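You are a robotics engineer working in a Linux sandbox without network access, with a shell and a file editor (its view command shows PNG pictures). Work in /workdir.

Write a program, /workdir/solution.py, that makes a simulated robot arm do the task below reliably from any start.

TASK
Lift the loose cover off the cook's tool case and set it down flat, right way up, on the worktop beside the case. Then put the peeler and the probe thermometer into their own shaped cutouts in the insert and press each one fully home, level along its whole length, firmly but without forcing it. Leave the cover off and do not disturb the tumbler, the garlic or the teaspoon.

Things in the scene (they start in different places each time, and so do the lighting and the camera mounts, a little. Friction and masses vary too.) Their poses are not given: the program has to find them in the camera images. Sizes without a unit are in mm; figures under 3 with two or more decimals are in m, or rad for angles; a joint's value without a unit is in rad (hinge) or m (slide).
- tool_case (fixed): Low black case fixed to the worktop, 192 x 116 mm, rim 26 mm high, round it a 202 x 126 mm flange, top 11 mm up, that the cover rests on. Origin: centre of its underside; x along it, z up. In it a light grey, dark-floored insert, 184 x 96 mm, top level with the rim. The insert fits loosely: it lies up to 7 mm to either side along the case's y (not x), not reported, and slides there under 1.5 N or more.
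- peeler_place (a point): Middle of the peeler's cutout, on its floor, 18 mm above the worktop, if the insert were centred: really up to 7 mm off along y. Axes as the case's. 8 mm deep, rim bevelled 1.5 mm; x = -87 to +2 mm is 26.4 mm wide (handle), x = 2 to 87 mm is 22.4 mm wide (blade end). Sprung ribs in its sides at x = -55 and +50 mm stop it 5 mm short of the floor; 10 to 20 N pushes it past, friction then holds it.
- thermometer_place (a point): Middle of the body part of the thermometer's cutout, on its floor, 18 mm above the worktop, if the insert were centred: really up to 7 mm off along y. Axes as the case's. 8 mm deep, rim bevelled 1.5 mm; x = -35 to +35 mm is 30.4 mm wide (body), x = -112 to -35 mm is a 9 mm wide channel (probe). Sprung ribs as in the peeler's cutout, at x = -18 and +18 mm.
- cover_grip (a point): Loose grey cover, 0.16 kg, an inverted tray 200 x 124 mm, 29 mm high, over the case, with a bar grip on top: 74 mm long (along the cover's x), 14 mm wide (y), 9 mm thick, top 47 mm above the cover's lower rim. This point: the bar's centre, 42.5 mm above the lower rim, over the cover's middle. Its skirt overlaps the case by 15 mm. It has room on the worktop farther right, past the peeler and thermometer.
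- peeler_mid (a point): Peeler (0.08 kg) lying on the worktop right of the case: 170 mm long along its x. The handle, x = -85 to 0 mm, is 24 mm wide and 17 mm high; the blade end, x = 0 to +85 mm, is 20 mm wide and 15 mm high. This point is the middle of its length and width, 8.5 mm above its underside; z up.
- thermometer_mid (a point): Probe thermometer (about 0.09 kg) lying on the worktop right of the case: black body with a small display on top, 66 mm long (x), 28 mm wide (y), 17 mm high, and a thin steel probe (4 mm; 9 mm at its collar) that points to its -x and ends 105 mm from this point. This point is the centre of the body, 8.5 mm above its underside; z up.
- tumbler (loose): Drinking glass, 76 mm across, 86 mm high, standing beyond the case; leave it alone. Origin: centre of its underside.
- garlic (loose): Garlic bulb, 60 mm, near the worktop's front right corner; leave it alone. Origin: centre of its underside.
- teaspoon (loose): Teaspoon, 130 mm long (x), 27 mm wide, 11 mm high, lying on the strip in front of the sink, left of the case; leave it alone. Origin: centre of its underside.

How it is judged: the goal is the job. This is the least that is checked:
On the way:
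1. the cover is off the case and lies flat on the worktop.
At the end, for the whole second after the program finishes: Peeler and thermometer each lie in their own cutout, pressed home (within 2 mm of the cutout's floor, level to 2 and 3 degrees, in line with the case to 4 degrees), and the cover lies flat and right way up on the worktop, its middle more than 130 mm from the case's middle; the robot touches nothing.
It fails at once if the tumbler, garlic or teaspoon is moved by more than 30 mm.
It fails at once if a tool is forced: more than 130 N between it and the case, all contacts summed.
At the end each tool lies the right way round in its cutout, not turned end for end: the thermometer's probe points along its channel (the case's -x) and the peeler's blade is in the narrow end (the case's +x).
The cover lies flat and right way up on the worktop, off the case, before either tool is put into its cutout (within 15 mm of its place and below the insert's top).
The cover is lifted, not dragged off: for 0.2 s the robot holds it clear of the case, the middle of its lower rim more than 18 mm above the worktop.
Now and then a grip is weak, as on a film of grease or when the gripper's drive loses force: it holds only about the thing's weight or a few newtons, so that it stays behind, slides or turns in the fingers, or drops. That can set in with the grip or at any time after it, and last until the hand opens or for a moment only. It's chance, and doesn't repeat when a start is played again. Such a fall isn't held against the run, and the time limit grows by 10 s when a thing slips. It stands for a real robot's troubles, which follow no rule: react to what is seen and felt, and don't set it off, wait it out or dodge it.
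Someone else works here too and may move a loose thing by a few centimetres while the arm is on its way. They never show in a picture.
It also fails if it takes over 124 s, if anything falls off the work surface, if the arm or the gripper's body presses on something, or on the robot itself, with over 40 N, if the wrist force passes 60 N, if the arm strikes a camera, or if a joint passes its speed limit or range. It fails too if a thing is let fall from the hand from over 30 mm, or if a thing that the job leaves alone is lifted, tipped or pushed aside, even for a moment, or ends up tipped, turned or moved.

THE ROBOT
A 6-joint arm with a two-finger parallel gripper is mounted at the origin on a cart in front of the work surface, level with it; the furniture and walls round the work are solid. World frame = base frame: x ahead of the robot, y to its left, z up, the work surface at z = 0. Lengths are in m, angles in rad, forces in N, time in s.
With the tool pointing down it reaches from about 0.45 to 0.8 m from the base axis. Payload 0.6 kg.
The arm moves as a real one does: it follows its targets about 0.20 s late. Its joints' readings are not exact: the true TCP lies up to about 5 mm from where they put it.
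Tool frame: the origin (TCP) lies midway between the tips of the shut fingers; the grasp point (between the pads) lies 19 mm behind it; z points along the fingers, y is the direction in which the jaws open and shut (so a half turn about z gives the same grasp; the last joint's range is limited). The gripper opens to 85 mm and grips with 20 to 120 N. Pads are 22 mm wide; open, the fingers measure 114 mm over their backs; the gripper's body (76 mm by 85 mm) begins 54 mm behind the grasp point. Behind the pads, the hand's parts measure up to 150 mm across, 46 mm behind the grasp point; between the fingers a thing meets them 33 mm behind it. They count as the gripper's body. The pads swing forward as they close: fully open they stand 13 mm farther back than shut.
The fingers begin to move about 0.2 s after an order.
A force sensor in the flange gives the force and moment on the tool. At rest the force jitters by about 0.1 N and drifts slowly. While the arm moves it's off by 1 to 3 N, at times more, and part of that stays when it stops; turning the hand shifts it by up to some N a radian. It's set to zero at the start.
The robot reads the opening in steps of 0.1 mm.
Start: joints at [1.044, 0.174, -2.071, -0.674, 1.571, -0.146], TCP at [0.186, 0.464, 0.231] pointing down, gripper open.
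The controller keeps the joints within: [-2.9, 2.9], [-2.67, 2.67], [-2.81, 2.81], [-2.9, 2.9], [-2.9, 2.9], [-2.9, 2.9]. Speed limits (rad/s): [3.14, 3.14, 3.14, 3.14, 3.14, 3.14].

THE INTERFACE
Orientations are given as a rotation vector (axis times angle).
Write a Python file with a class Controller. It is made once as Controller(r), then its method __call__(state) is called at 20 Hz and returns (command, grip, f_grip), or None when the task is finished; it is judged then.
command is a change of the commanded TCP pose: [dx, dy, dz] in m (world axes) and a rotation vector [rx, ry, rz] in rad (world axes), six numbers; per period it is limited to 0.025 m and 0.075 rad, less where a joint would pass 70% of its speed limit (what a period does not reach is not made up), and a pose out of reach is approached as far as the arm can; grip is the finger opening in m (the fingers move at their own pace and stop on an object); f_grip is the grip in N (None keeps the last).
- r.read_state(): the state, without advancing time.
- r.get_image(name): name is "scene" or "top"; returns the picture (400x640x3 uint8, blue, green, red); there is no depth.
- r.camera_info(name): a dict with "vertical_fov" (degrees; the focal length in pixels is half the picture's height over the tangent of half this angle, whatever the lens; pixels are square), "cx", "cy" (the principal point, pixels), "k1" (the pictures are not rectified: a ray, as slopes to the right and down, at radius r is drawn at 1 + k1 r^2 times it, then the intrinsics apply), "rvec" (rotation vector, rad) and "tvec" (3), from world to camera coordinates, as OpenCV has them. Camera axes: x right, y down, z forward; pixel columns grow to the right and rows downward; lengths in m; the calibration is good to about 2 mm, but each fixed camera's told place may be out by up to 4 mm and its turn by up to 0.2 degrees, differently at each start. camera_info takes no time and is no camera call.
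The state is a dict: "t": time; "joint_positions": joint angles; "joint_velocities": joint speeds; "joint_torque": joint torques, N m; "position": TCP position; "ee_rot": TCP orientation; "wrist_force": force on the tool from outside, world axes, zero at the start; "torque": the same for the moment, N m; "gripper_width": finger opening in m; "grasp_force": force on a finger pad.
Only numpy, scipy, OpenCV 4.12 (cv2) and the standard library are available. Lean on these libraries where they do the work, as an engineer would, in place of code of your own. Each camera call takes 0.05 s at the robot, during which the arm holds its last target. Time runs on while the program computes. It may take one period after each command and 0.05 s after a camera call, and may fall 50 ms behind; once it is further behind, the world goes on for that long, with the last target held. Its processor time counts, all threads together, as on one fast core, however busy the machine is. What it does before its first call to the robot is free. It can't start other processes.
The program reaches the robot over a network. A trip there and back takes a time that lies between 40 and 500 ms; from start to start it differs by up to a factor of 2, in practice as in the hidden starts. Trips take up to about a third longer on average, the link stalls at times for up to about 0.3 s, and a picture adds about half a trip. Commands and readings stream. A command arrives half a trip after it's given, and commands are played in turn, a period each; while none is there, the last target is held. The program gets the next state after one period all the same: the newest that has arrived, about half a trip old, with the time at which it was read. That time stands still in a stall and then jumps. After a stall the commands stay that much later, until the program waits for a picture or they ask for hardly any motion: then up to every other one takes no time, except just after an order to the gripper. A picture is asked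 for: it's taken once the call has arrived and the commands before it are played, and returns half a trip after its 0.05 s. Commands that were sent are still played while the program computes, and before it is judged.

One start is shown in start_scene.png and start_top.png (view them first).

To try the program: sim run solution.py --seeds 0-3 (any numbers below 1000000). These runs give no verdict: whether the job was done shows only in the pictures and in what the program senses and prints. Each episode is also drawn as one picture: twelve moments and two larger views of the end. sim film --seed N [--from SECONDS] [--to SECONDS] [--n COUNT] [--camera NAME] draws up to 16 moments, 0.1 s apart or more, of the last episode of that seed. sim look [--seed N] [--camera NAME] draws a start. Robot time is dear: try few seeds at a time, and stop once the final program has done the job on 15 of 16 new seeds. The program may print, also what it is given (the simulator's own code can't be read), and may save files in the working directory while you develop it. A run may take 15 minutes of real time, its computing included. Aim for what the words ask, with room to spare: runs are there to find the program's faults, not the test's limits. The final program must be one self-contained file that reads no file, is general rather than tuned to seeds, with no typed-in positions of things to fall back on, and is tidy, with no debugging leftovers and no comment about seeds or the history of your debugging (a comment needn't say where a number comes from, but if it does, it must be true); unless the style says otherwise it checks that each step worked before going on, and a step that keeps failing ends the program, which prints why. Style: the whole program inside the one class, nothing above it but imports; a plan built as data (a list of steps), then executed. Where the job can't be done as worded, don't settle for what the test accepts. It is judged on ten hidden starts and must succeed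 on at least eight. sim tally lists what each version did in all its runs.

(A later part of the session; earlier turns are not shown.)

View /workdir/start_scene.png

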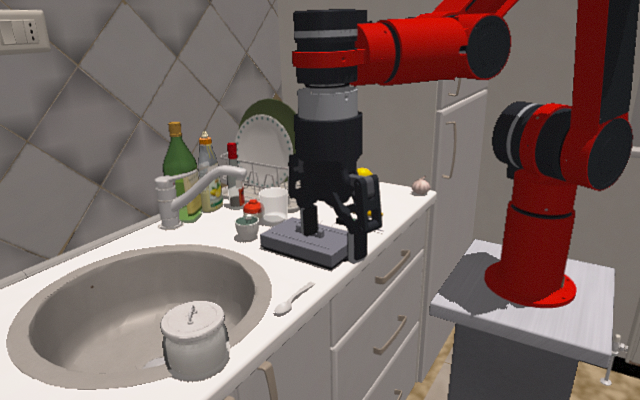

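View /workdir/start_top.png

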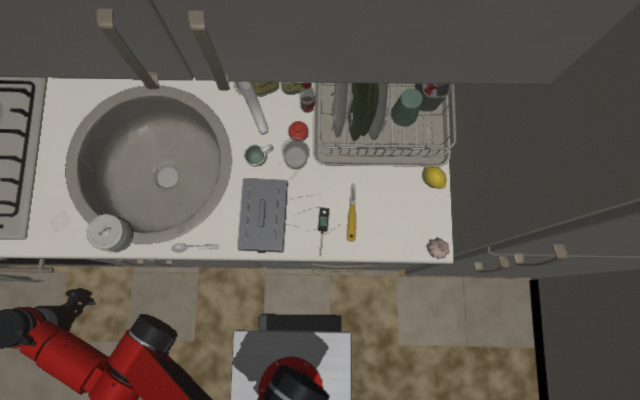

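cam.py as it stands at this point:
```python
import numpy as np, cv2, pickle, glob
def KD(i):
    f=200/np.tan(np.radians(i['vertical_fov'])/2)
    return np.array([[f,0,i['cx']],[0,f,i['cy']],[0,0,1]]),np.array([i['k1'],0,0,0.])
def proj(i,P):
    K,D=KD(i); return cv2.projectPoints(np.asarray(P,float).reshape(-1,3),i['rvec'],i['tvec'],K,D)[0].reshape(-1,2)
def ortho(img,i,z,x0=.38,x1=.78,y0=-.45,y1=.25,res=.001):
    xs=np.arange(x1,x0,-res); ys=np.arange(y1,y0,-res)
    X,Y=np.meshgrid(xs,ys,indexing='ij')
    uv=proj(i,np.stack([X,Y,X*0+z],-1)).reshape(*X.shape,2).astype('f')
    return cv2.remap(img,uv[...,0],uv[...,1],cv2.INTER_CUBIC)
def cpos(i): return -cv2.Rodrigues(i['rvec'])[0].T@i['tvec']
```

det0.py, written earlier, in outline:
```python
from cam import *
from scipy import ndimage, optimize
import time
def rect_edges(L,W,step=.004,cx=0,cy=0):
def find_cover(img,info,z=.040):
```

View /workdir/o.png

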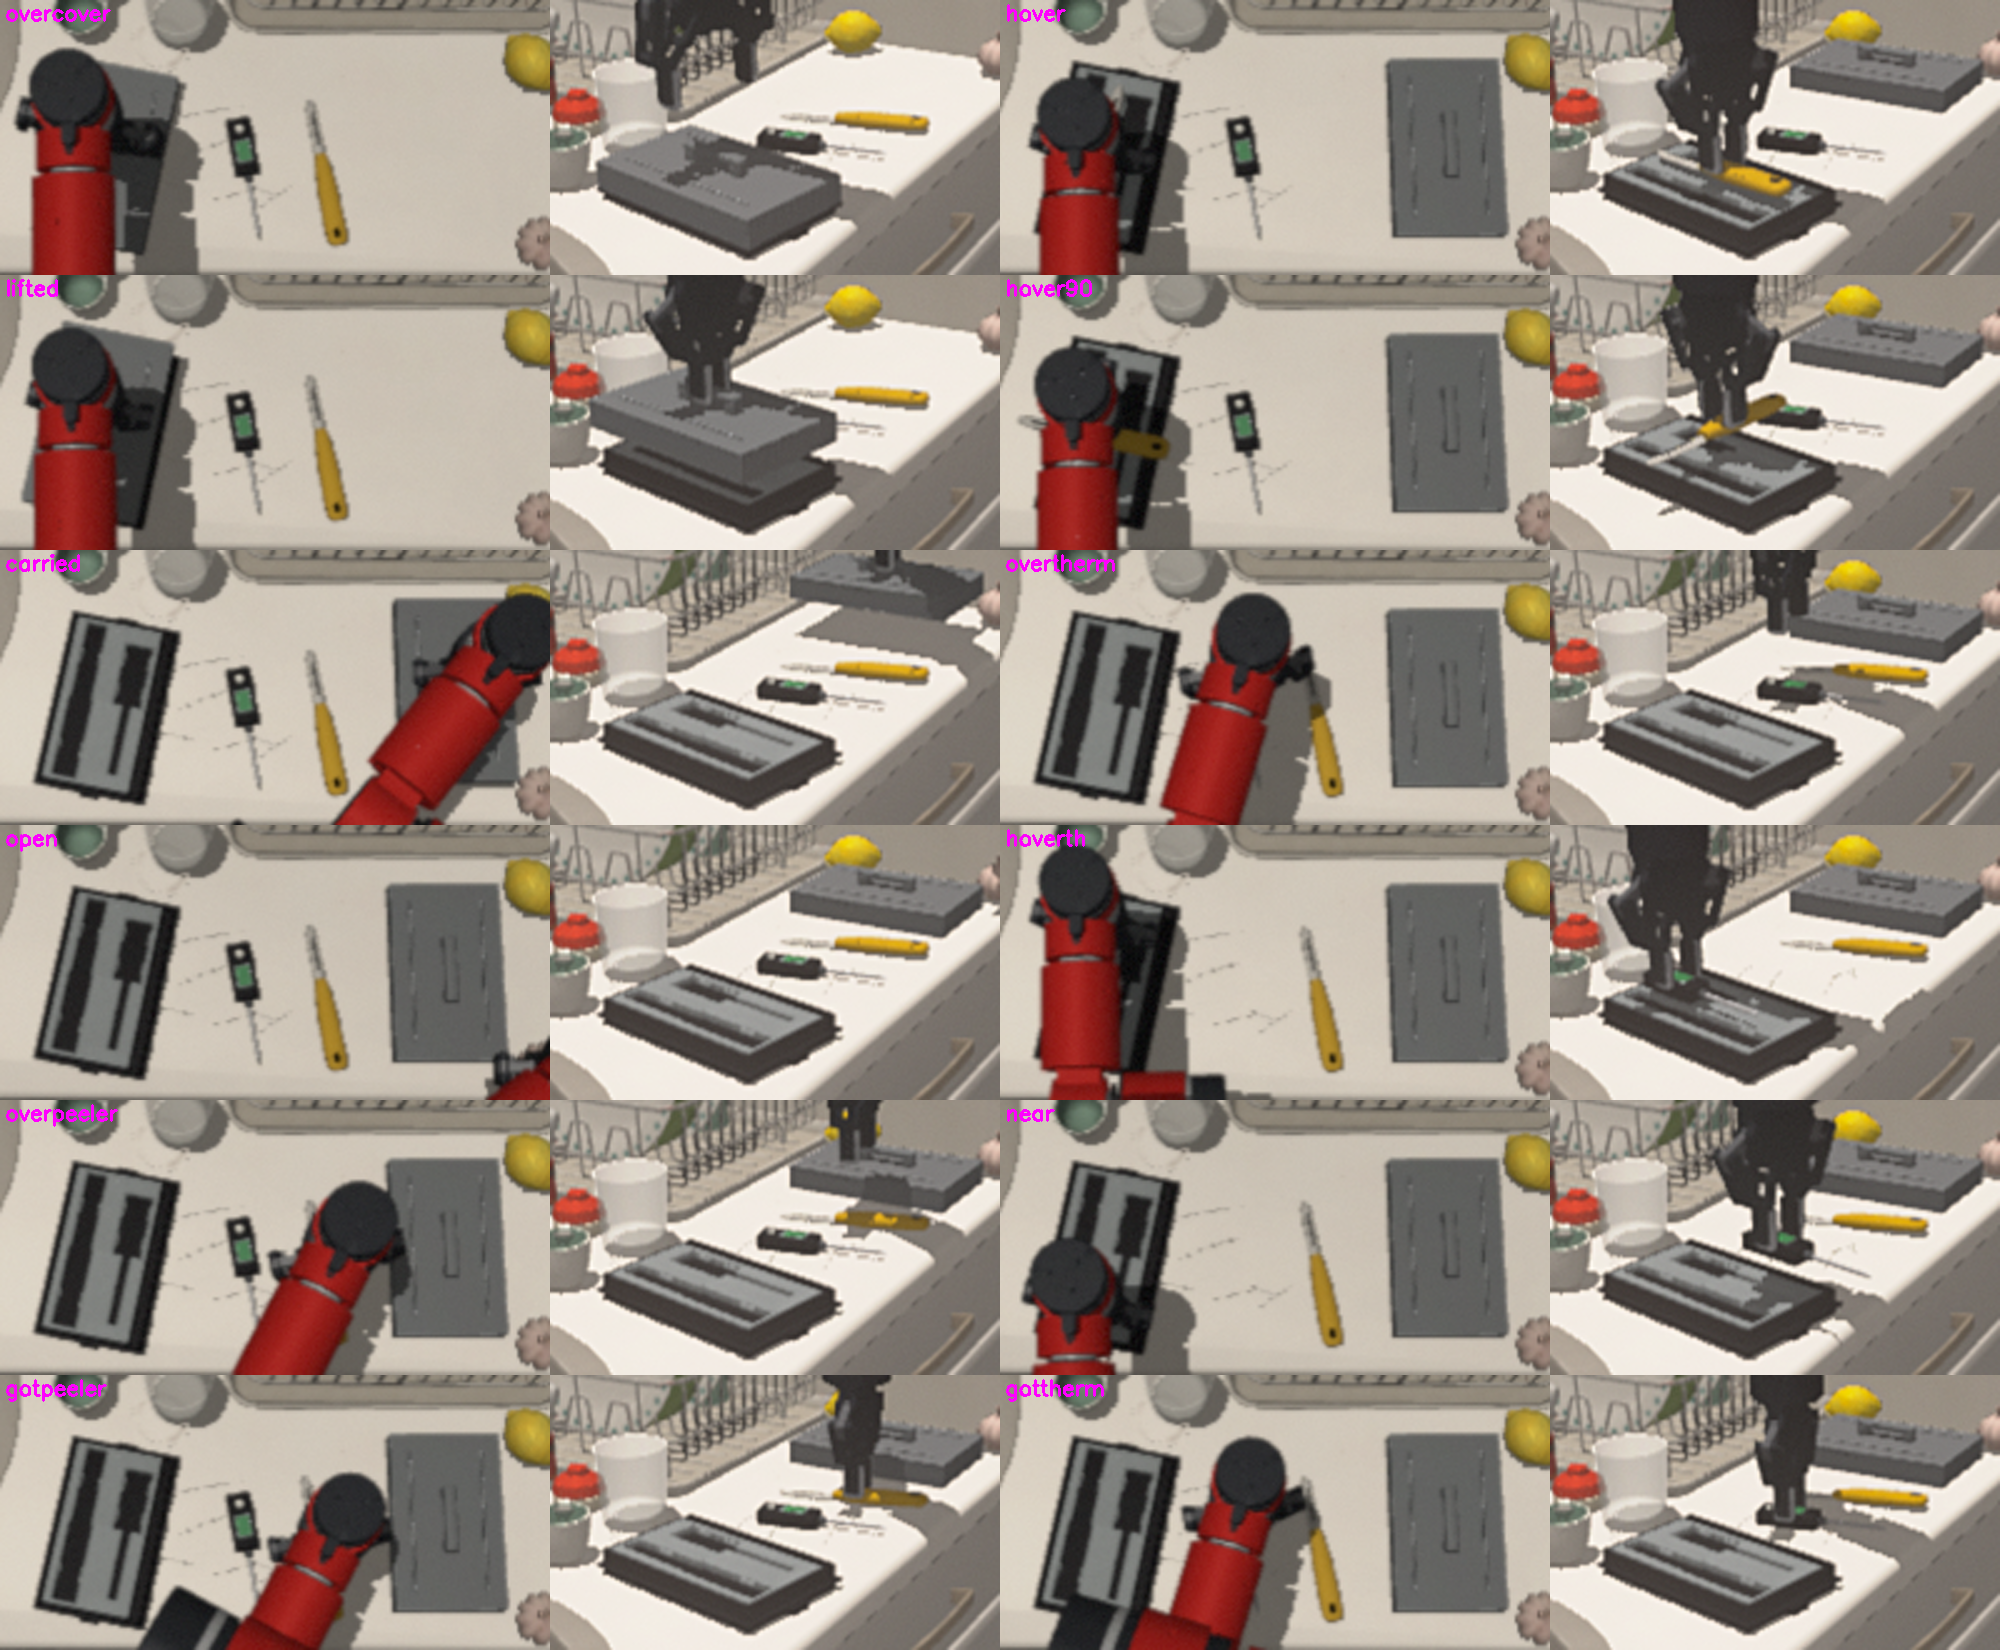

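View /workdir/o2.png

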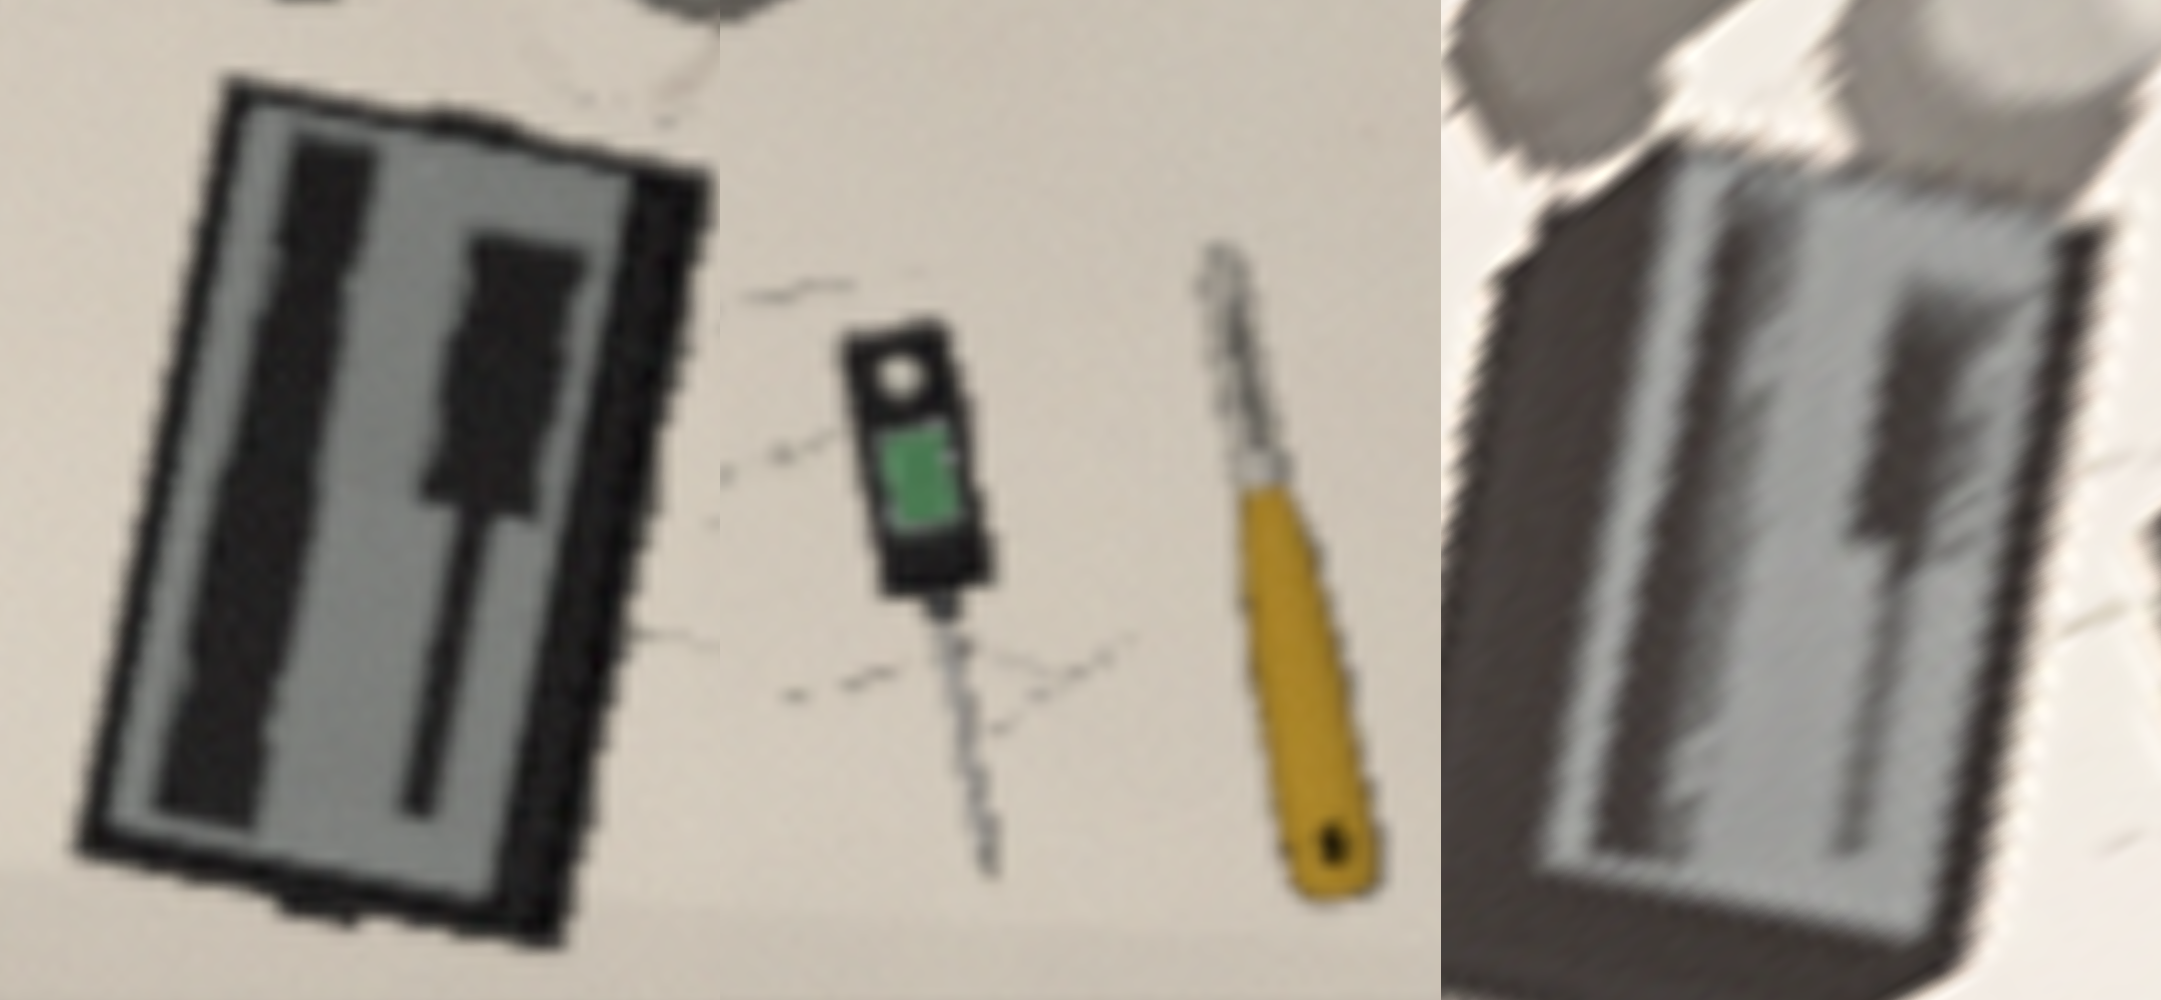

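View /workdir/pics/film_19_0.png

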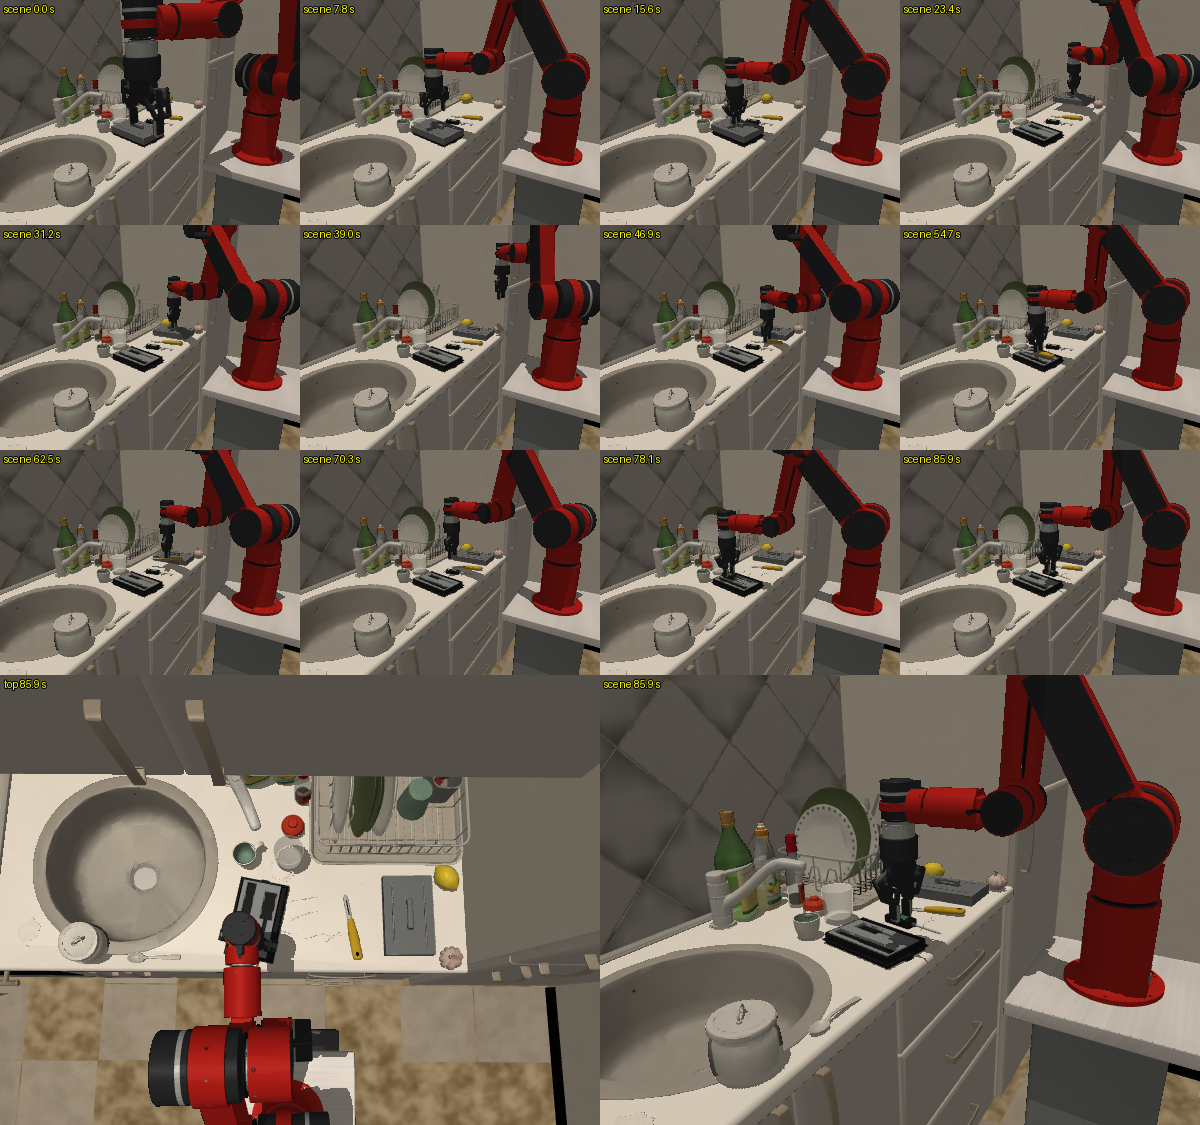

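```bash
cd /workdir; python3 -c "import matplotlib" ; cat > pl.py <<'E'
import numpy as np,cv2
def plot(rows,fn,W=1900,H=230):
    out=[]
    for name,ser in rows:
        im=np.full((H,W,3),255,'u1')
        t0=min(np.min(t) for t,y in ser);t1=max(np.max(t) for t,y in ser)
        lo=min(np.min(y) for t,y in ser);hi=max(np.max(y) for t,y in ser)+1e-9
        for g in np.linspace(lo,hi,5):
            yy=int(H-10-(g-lo)/(hi-lo)*(H-25));cv2.line(im,(0,yy),(W,yy),(225,)*3);cv2.putText(im,'%.3g'%g,(0,yy),0,.4,(0,0,0))
        for g in np.arange(np.ceil(t0),t1,max(1,int((t1-t0)/30))):
            xx=int(40+(g-t0)/(t1-t0)*(W-50));cv2.line(im,(xx,0),(xx,H),(225,)*3);cv2.putText(im,'%d'%g,(xx,H-1),0,.4,(0,0,0))
        for (t,y),c in zip(ser,[(0,0,255),(0,160,0),(255,0,0),(0,0,0)]):
            cv2.polylines(im,[np.stack([40+(np.array(t)-t0)/(t1-t0)*(W-50),H-10-(np.array(y)-lo)/(hi-lo)*(H-25)],1).astype('i')],False,c,1,cv2.LINE_AA)
        cv2.putText(im,name,(60,14),0,.5,(0,0,0));out.append(im)
    cv2.imwrite(fn,np.vstack(out))
E
python3 -c "
from cam import *;from pl import *
log,pics,I=pickle.load(open('d/ex1.pkl','rb'))
log=[l for l in log if 22<l[0]['t']<53]
t=np.array([l[0]['t'] for l in log]);P=np.array([l[0]['position'] for l in log]);C=np.array([l[1] for l in log])+[.0026,.0044,.0051];F=np.array([l[0]['wrist_force'] for l in log]);M=np.array([l[0]['torque'] for l in log])
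F-=F[0];M-=M[0]
plot([('z',[(t,P[:,2]),(t,C[:,2])]),('err',[(t,np.clip(P-C,-.003,.003)[:,k]) for k in range(3)]),('F',[(t,F[:,k]) for k in range(3)]),('M',[(t,M[:,k]) for k in range(3)]),('dt',[(t[1:],np.diff(t))]),('w',[(t,[l[0]['gripper_width'] for l in log]),(t,[l[3] for l in log])])],'o.png')
for l in log:
  if 32.3<l[0]['t']<34.6: print(round(l[0]['t'],3),np.round((l[1][2]+.0051)*1e3,2),np.round(l[0]['position']*1e3,2),np.round(l[0]['wrist_force'],2),np.round(l[0]['torque'],3))
"
```

View /workdir/o.png

```text
32.317 36.82 [ 479.95 -299.94   37.03] [ 7.12 -6.79 -1.01] [-0.249 -0.258 -0.083]
32.383 36.82 [ 480.06 -300.03   37.01] [ 7.07 -6.73 -1.14] [-0.254 -0.26  -0.073]
32.442 36.32 [ 480.08 -300.05   36.97] [ 6.97 -6.76 -0.85] [-0.245 -0.266 -0.075]
32.483 35.82 [ 480.07 -300.04   36.94] [ 6.87 -6.61 -0.89] [-0.257 -0.255 -0.092]
32.542 35.82 [ 480.08 -300.05   36.92] [ 6.89 -6.6  -0.77] [-0.254 -0.251 -0.079]
32.583 35.82 [ 480.08 -300.05   36.92] [ 7.1  -6.54 -0.83] [-0.25  -0.27  -0.076]
32.633 35.82 [ 480.07 -300.05   36.9 ] [ 7.09 -6.98 -0.94] [-0.25  -0.265 -0.077]
32.692 35.82 [ 480.07 -300.05   36.89] [ 6.54 -6.94 -0.71] [-0.251 -0.251 -0.077]
32.733 35.82 [ 480.07 -300.04   36.88] [ 6.83 -6.95 -0.79] [-0.255 -0.265 -0.09 ]
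32.792 35.82 [ 480.07 -300.04   36.88] [ 6.65 -6.92 -0.53] [-0.254 -0.262 -0.086]
32.842 35.82 [ 480.09 -300.06   36.85] [ 6.96 -6.66 -0.75] [-0.246 -0.256 -0.09 ]
32.883 35.82 [ 480.12 -300.08   36.77] [ 7.   -6.84 -0.38] [-0.249 -0.264 -0.088]
32.942 35.82 [ 480.18 -300.08   36.57] [ 6.56 -6.42  0.19] [-0.239 -0.234 -0.086]
32.975 35.82 [ 480.22 -300.09   36.49] [ 6.58 -6.28  0.76] [-0.238 -0.237 -0.076]
33.033 35.82 [ 480.27 -300.14   36.41] [ 6.61 -6.38  1.13] [-0.207 -0.243 -0.084]
33.067 35.82 [ 480.28 -300.14   36.36] [ 6.7  -6.1   1.29] [-0.217 -0.224 -0.075]
33.133 35.32 [ 480.29 -300.12   36.29] [ 6.83 -5.91  1.48] [-0.216 -0.209 -0.083]
33.192 34.82 [ 480.3  -300.13   36.26] [ 6.94 -5.97  1.96] [-0.225 -0.217 -0.084]
33.225 34.82 [ 480.3  -300.12   36.23] [ 6.85 -5.93  1.91] [-0.205 -0.222 -0.089]
33.283 34.82 [ 480.3 -300.1   36.2] [ 6.52 -5.86  2.09] [-0.196 -0.222 -0.082]
33.325 34.82 [ 480.3  -300.09   36.18] [ 6.74 -5.69  2.29] [-0.179 -0.207 -0.086]
33.392 34.82 [ 480.31 -300.1    36.15] [ 6.68 -5.5   2.35] [-0.202 -0.219 -0.083]
33.442 34.82 [ 480.32 -300.11   36.15] [ 6.9  -5.69  2.48] [-0.214 -0.236 -0.098]
33.483 34.82 [ 480.32 -300.1    36.13] [ 6.77 -5.6   2.37] [-0.205 -0.219 -0.096]
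33.533 34.82 [ 480.32 -300.08   36.09] [ 6.66 -5.68  2.69] [-0.181 -0.228 -0.1  ]
33.583 34.82 [ 480.35 -300.1    35.98] [ 6.49 -5.53  3.26] [-0.2   -0.215 -0.098]
33.642 34.82 [ 480.43 -300.22   35.94] [ 6.12 -5.21  4.71] [-0.116 -0.058 -0.085]
33.692 34.82 [ 480.53 -300.35   35.93] [ 5.48 -4.87  5.64] [-0.081  0.015 -0.094]
33.733 34.82 [ 480.59 -300.42   35.93] [ 5.29 -4.87  6.57] [-0.066  0.078 -0.081]
33.792 34.82 [ 480.66 -300.49   35.93] [ 5.2  -5.04  7.12] [-0.06   0.094 -0.096]
33.842 34.82 [ 480.69 -300.52   35.93] [ 5.31 -5.12  6.99] [-0.062  0.106 -0.091]
33.883 34.82 [ 480.7  -300.54   35.93] [ 5.03 -5.11  7.18] [-0.059  0.11  -0.09 ]
33.942 34.82 [ 480.72 -300.55   35.93] [ 4.95 -4.93  7.11] [-0.051  0.114 -0.08 ]
33.992 34.82 [ 480.72 -300.56   35.93] [ 5.27 -5.16  7.17] [-0.051  0.115 -0.074]
34.042 34.82 [ 480.73 -300.56   35.93] [ 5.23 -5.07  7.34] [-0.064  0.119 -0.088]
34.083 34.82 [ 480.73 -300.56   35.93] [ 5.39 -4.94  7.39] [-0.056  0.132 -0.099]
34.133 34.82 [ 480.73 -300.56   35.93] [ 4.98 -5.04  7.28] [-0.044  0.134 -0.078]
34.175 34.82 [ 480.73 -300.56   35.93] [ 5.01 -4.89  7.72] [-0.048  0.132 -0.075]
34.233 34.82 [ 480.73 -300.56   35.92] [ 5.19 -4.86  7.33] [-0.034  0.122 -0.092]
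34.292 34.82 [ 480.73 -300.56   35.92] [ 5.04 -4.95  7.34] [-0.037  0.131 -0.088]
34.317 34.82 [ 480.73 -300.56   35.93] [ 5.02 -5.04  7.17] [-0.043  0.137 -0.096]
34.383 34.82 [ 480.39 -300.3    35.2 ] [ 7.27 -7.48  1.12] [-0.285 -0.271 -0.079]
34.433 34.82 [ 479.55 -299.71   34.1 ] [ 6.38 -6.68 -0.08] [-0.232 -0.184 -0.087]
34.475 34.82 [ 479.94 -299.85   34.27] [ 7.33 -6.83  0.52] [-0.233 -0.26  -0.073]
34.525 34.82 [ 480.12 -300.09   34.62] [ 7.19 -6.95  1.4 ] [-0.248 -0.245 -0.085]
34.583 34.82 [ 479.76 -299.85   34.15] [ 7.06 -7.09  0.06] [-0.239 -0.242 -0.086]
Traceback (most recent call last):
  File "<string>", line 1, in <module>
    import matplotlib
ModuleNotFoundError: No module named 'matplotlib'
```

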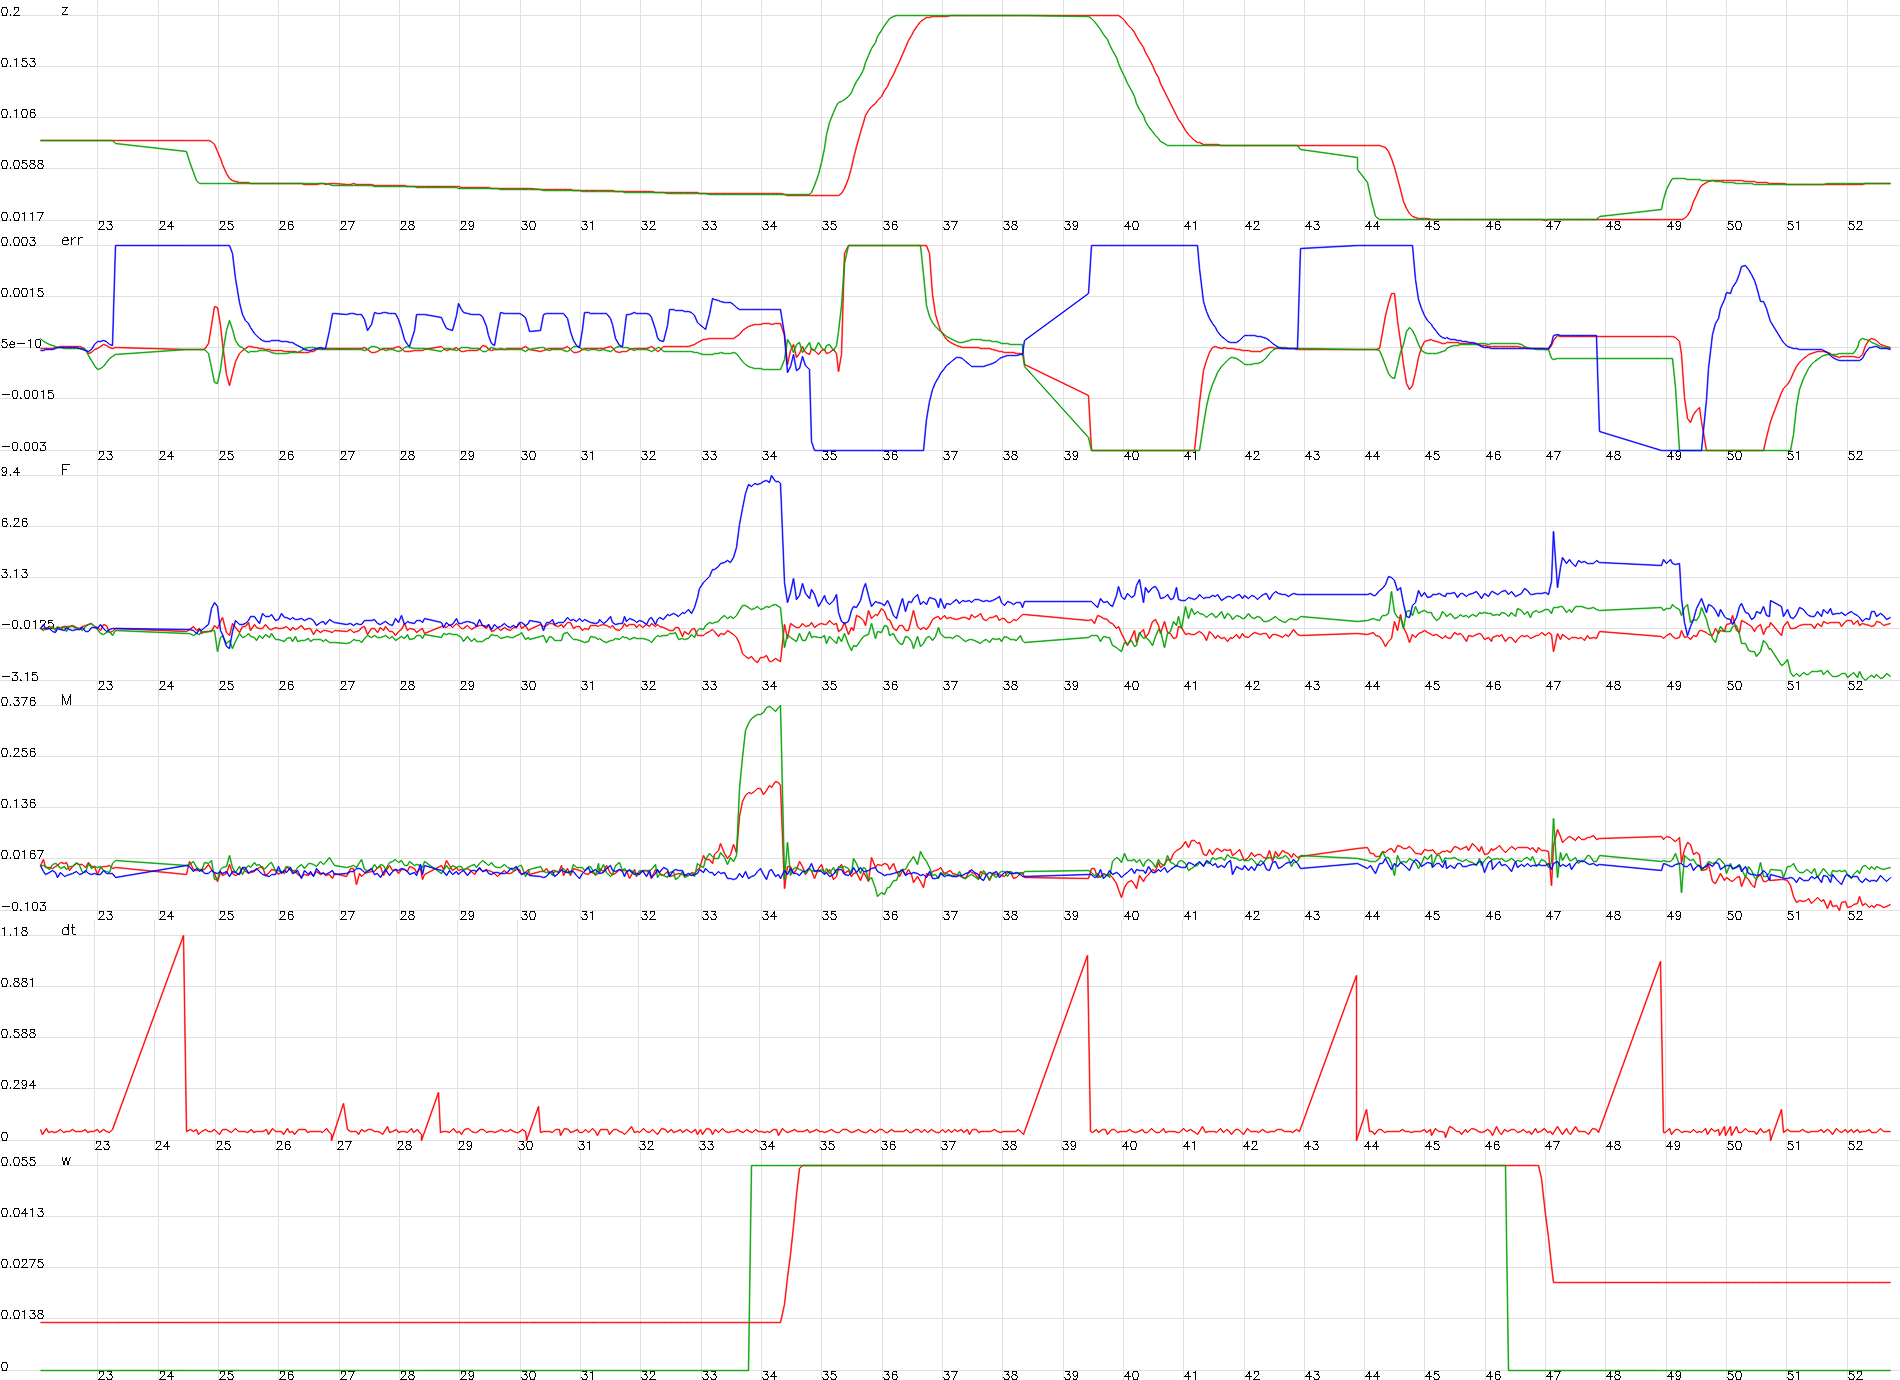

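```bash
cd /workdir; cat > fit0.py <<'E'
from cam import *
from det0 import find_cover,find_tools
from scipy.optimize import least_squares
from scipy.special import expit
def box(x0,x1,w,y=0): return np.array([[x0,y-w/2],[x1,y-w/2],[x1,y+w/2],[x0,y+w/2]])
def disc(x,d): a=np.arange(8)*np.pi/4+np.pi/8; return np.c_[x+.53*d*np.cos(a),.53*d*np.sin(a)]
def sym(*p): p=np.array(p,float); return np.r_[p,p*[1,-1]]
def world(pose,o):
    c,s=np.cos(pose[2]),np.sin(pose[2]);return pose[:2]+o/1000@np.array([[c,s],[-s,c]])
def hull(I,pose,o,z0,z1,sh=(0,0)):
    w=world(pose,o);P=np.r_[np.c_[w,np.full(len(w),z0/1e3)],np.c_[w+sh,np.full(len(w),z1/1e3)]]
    uv=proj(I,P);return uv[cv2.convexHull(uv.astype('f'),returnPoints=False)[:,0]]
def dist(h,px):
    e=np.roll(h,-1,0)-h;n=np.c_[e[:,1],-e[:,0]]/(np.linalg.norm(e,axis=1)[:,None]+1e-12)
    return (px@n.T-(h*n).sum(1)).max(1)
def fit(img,I,pose,model,p0,win,show=False,soft=.33):
    h=hull(I,pose,*win);lo=h.min(0).astype(int);hi=h.max(0).astype(int)+2
    px=np.mgrid[lo[0]:hi[0],lo[1]:hi[1]].reshape(2,-1).T;px=px[dist(h,px)<0];y=img[px[:,1],px[:,0]].astype(float)
    def res(v):
        q=pose+v[:3]*[1e-3,1e-3,1e-2];A=[np.ones(len(px))]
        for l in model(v[3:]):
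            c=expit(-dist(hull(I,q,*l),px)/soft);A=[a*(1-c) for a in A]+[c]
        A=np.array(A).T;return (A@np.linalg.solve(A.T@A+1e-3*np.eye(A.shape[1]),A.T@y)-y).ravel()
    r=least_squares(res,np.r_[0,0,0,p0],diff_step=None,x_scale=1,ftol=1e-4,loss='soft_l1',f_scale=10)
    a=img[lo[1]:hi[1],lo[0]:hi[0]].copy();b=a*0;b[px[:,1]-lo[1],px[:,0]-lo[0]]=np.clip(y+r.fun.reshape(-1,3),0,255)
    return pose+r.x[:3]*[1e-3,1e-3,1e-2],r.x[3:],np.std(r.fun),np.hstack([a,b])
def sheet(ims,fn,k=6,n=6):
    H=max(i.shape[0] for i in ims);W=max(i.shape[1] for i in ims)
    ims=[np.pad(i,((0,H-i.shape[0]),(0,W-i.shape[1]),(0,0))) for i in ims];ims+=[ims[0]*0]*(-len(ims)%n)
    cv2.imwrite(fn,cv2.resize(np.vstack([np.hstack(ims[j:j+n]) for j in range(0,len(ims),n)]),None,fx=k,fy=k,interpolation=cv2.INTER_NEAREST))
if __name__=='__main__':
  np.set_printoptions(precision=2,suppress=True,linewidth=200)
  ims=[];TP=[];PP=[]
  for f in sorted(glob.glob('d/p*.pkl')):
    d=pickle.load(open(f,'rb'));img,I=d['top'],d['top_i'];pe,th=find_tools(img,I)
    q=np.array(th[:3]);
    if th[3]<50:q[0]+=.004 if th[4]>20 else 0;q[2]=0
    if th[3]<50 and th[4]<20: continue
    tm=lambda p:[(box(-33,33,28),0,0,p[:2]/1e3),(box(-105,-33,4),7,10),(box(-41,-33,8),5,12),(box(-p[7],p[7],p[8]),0,16),(box(p[2],p[3],p[4]),17,17),(disc(p[5],p[6]),17,17)]
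    r=min((fit(img,I,q,tm,[sx,sy,-16,9,18,22,10,33,27],(box(-115,45,50),8,8)) for sx,sy in((3,3),(-3,-3),(-3,3),(3,-3))),key=lambda r:r[2]);print('T',r[0]*[1e3,1e3,57.3],r[1],round(r[2],1));ims.append(r[3]);TP.append(r[1])
    def pm(p):
        hd=sym((-85,7),(-80,p[3]),(-45,p[4]),(-10,p[5]),(p[2],p[6]))
        return [(hd,0,0,p[:2]/1e3),(sym((p[2],6),(72,7),(p[9],2)),6,10),(box(30,72,4),9,9),(hd,5,13),(box(p[7]-4,p[7]+4,6),16,16)]
    r=min((fit(img,I,np.array(pe[:3]),pm,[sx,sy,18,11,12,10,6,-72,0,85],(box(-97,97,46),8,8)) for sx,sy in((3,3),(-3,-3),(-3,3),(3,-3))),key=lambda r:r[2]);print('P',r[0]*[1e3,1e3,57.3],r[1],round(r[2],1));ims.append(r[3]);PP.append(r[1])
  print(np.median(TP,0),np.std(TP,0));print(np.median(PP,0),np.std(PP,0))
  sheet(ims,'o.png',6,6)
  log,pics,I=pickle.load(open('d/ex1.pkl','rb'))
  im=lambda p:[(box(-p[3],p[3],p[4]),26,26),(box(-87+p[5],2+p[5],26.4,p[0]),22,22),(box(-10,87+p[5],22.4,p[0]),22,22),(box(p[1]-35,p[1]+35,30.4,p[2]),22,22),(box(p[1]-112,p[1],9,p[2]),22,22)]
  r=fit(pics['open'][0],I['top'],np.array([.472,.092,-.2]),im,[24,35,-24,92,96,0],(box(-97,97,108),26,26));print(r[0]*[1e3,1e3,57.3],r[1:3]);sheet([r[3]],'o2.png',8,1)
  print([np.round(l[0]['position']*1e3,1).tolist() for l in log[:8]],[l[0]['t'] for l in log[:8]])
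E
python3 fit0.py
```

View /workdir/o.png

View /workdir/o2.png

```text
T [ 482.63 -156.83   -3.73] [ -0.2    3.19 -18.2    7.85  16.85  20.42   9.68  32.04  27.2 ] 7.2
P [486.1  -71.93  -1.71] [ -0.19   1.65  16.68  11.27  11.2    9.92   6.06 -73.36   0.    56.5 ] 7.7
T [478.58 -73.44  14.96] [ -1.26  -6.45 -19.66   7.91  20.67  20.08  10.22  31.81  25.34] 9.3
P [ 481.51 -166.13   -2.32] [ -3.54  -6.1   16.47  10.21  11.02   9.12  -5.32 -73.53  -1.75  80.38] 8.1
T [485.71 -68.94  10.59] [  4.3   -2.06 -18.96   7.95  20.    20.46   9.87  31.33  25.21] 7.6
P [ 460.98 -159.87   10.3 ] [  -0.84   -3.72   17.57   10.73  -10.53    9.62    5.41  -73.58 -143.22   81.27] 6.1
T [460.36 -80.71  -6.27] [-1.35  0.15  4.73 37.27 22.03 65.58 70.52 18.38 18.43] 10.6
P [ 473.9  -163.24   -1.56] [  8.99  -1.02  18.53  11.02  11.77   9.47   5.62 -72.13 112.99  81.48] 6.5
T [ 475.69 -163.85  -11.27] [ -0.63   1.83 -18.83   7.78  18.96  20.36  10.19  31.72  25.08] 7.5
P [455.19 -65.3   -4.64] [  -1.5     2.58   17.86   10.84   11.34    9.56    6.18  -72.96 -113.51   80.05] 6.6
T [467.56 -79.07   6.36] [-10.05  -8.79 -18.93   8.26  21.55  20.69  10.25  32.23  24.98] 8.6
P [ 459.45 -173.07    4.54] [ -9.39  -8.03  17.72  10.44  10.55   9.6    5.46 -72.38   0.    56.8 ] 7.4
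T [ 463.37 -160.32   -7.21] [ -2.74  -0.25  12.39   4.53  21.13  52.62  45.83  19.57 -16.28] 9.9
P [469.78 -81.2   -9.09] [  1.85  -0.59  17.73  11.66  11.72  10.56   6.35 -72.47   0.    82.02] 6.6
T [ 469.9  -163.93   13.83] [  4.26  -3.13 -18.84   7.74  19.03  20.66  10.16  31.93  25.52] 6.2
P [472.22 -78.21  -6.81] [   6.52   -0.83   17.92   11.38   12.09    9.97    6.42  -72.41 -114.7    80.89] 6.4
T [ 473.23 -154.21   13.07] [  4.19  -2.2  -19.14   7.8   19.5   20.19   9.63  31.63  24.48] 5.7
P [468.21 -66.16  -2.17] [  2.51  -0.31  18.34  11.72  12.11  10.58   6.18 -71.97 -21.37  82.23] 6.2
[ -0.63  -2.06 -18.84   7.85  20.    20.46  10.19  31.72  25.08] [ 4.29  3.6  11.58  9.42  1.51 16.37 20.86  5.35 13.03]
[ -0.19  -0.83  17.73  11.02  11.34   9.62   6.06 -72.47  -1.75  80.89] [ 5.11  3.29  0.64  0.49  6.93  0.46  3.56  0.58 75.25 10.22]
[475.04  87.95 -11.23] (array([ 25.74,  37.84, -26.48,  91.49,  94.9 ,   0.35]), np.float64(14.990593868380119))
[[183.8, 459.7, 226.2], [183.8, 459.6, 226.2], [183.8, 459.6, 226.2], [183.8, 459.6, 226.2], [183.8, 459.6, 226.2], [183.8, 459.6, 226.2], [183.8, 459.6, 226.2], [183.8, 459.6, 226.2]] [0.0, 1.2417, 1.275, 1.3333, 1.3917, 1.425, 1.4917, 1.55]
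```

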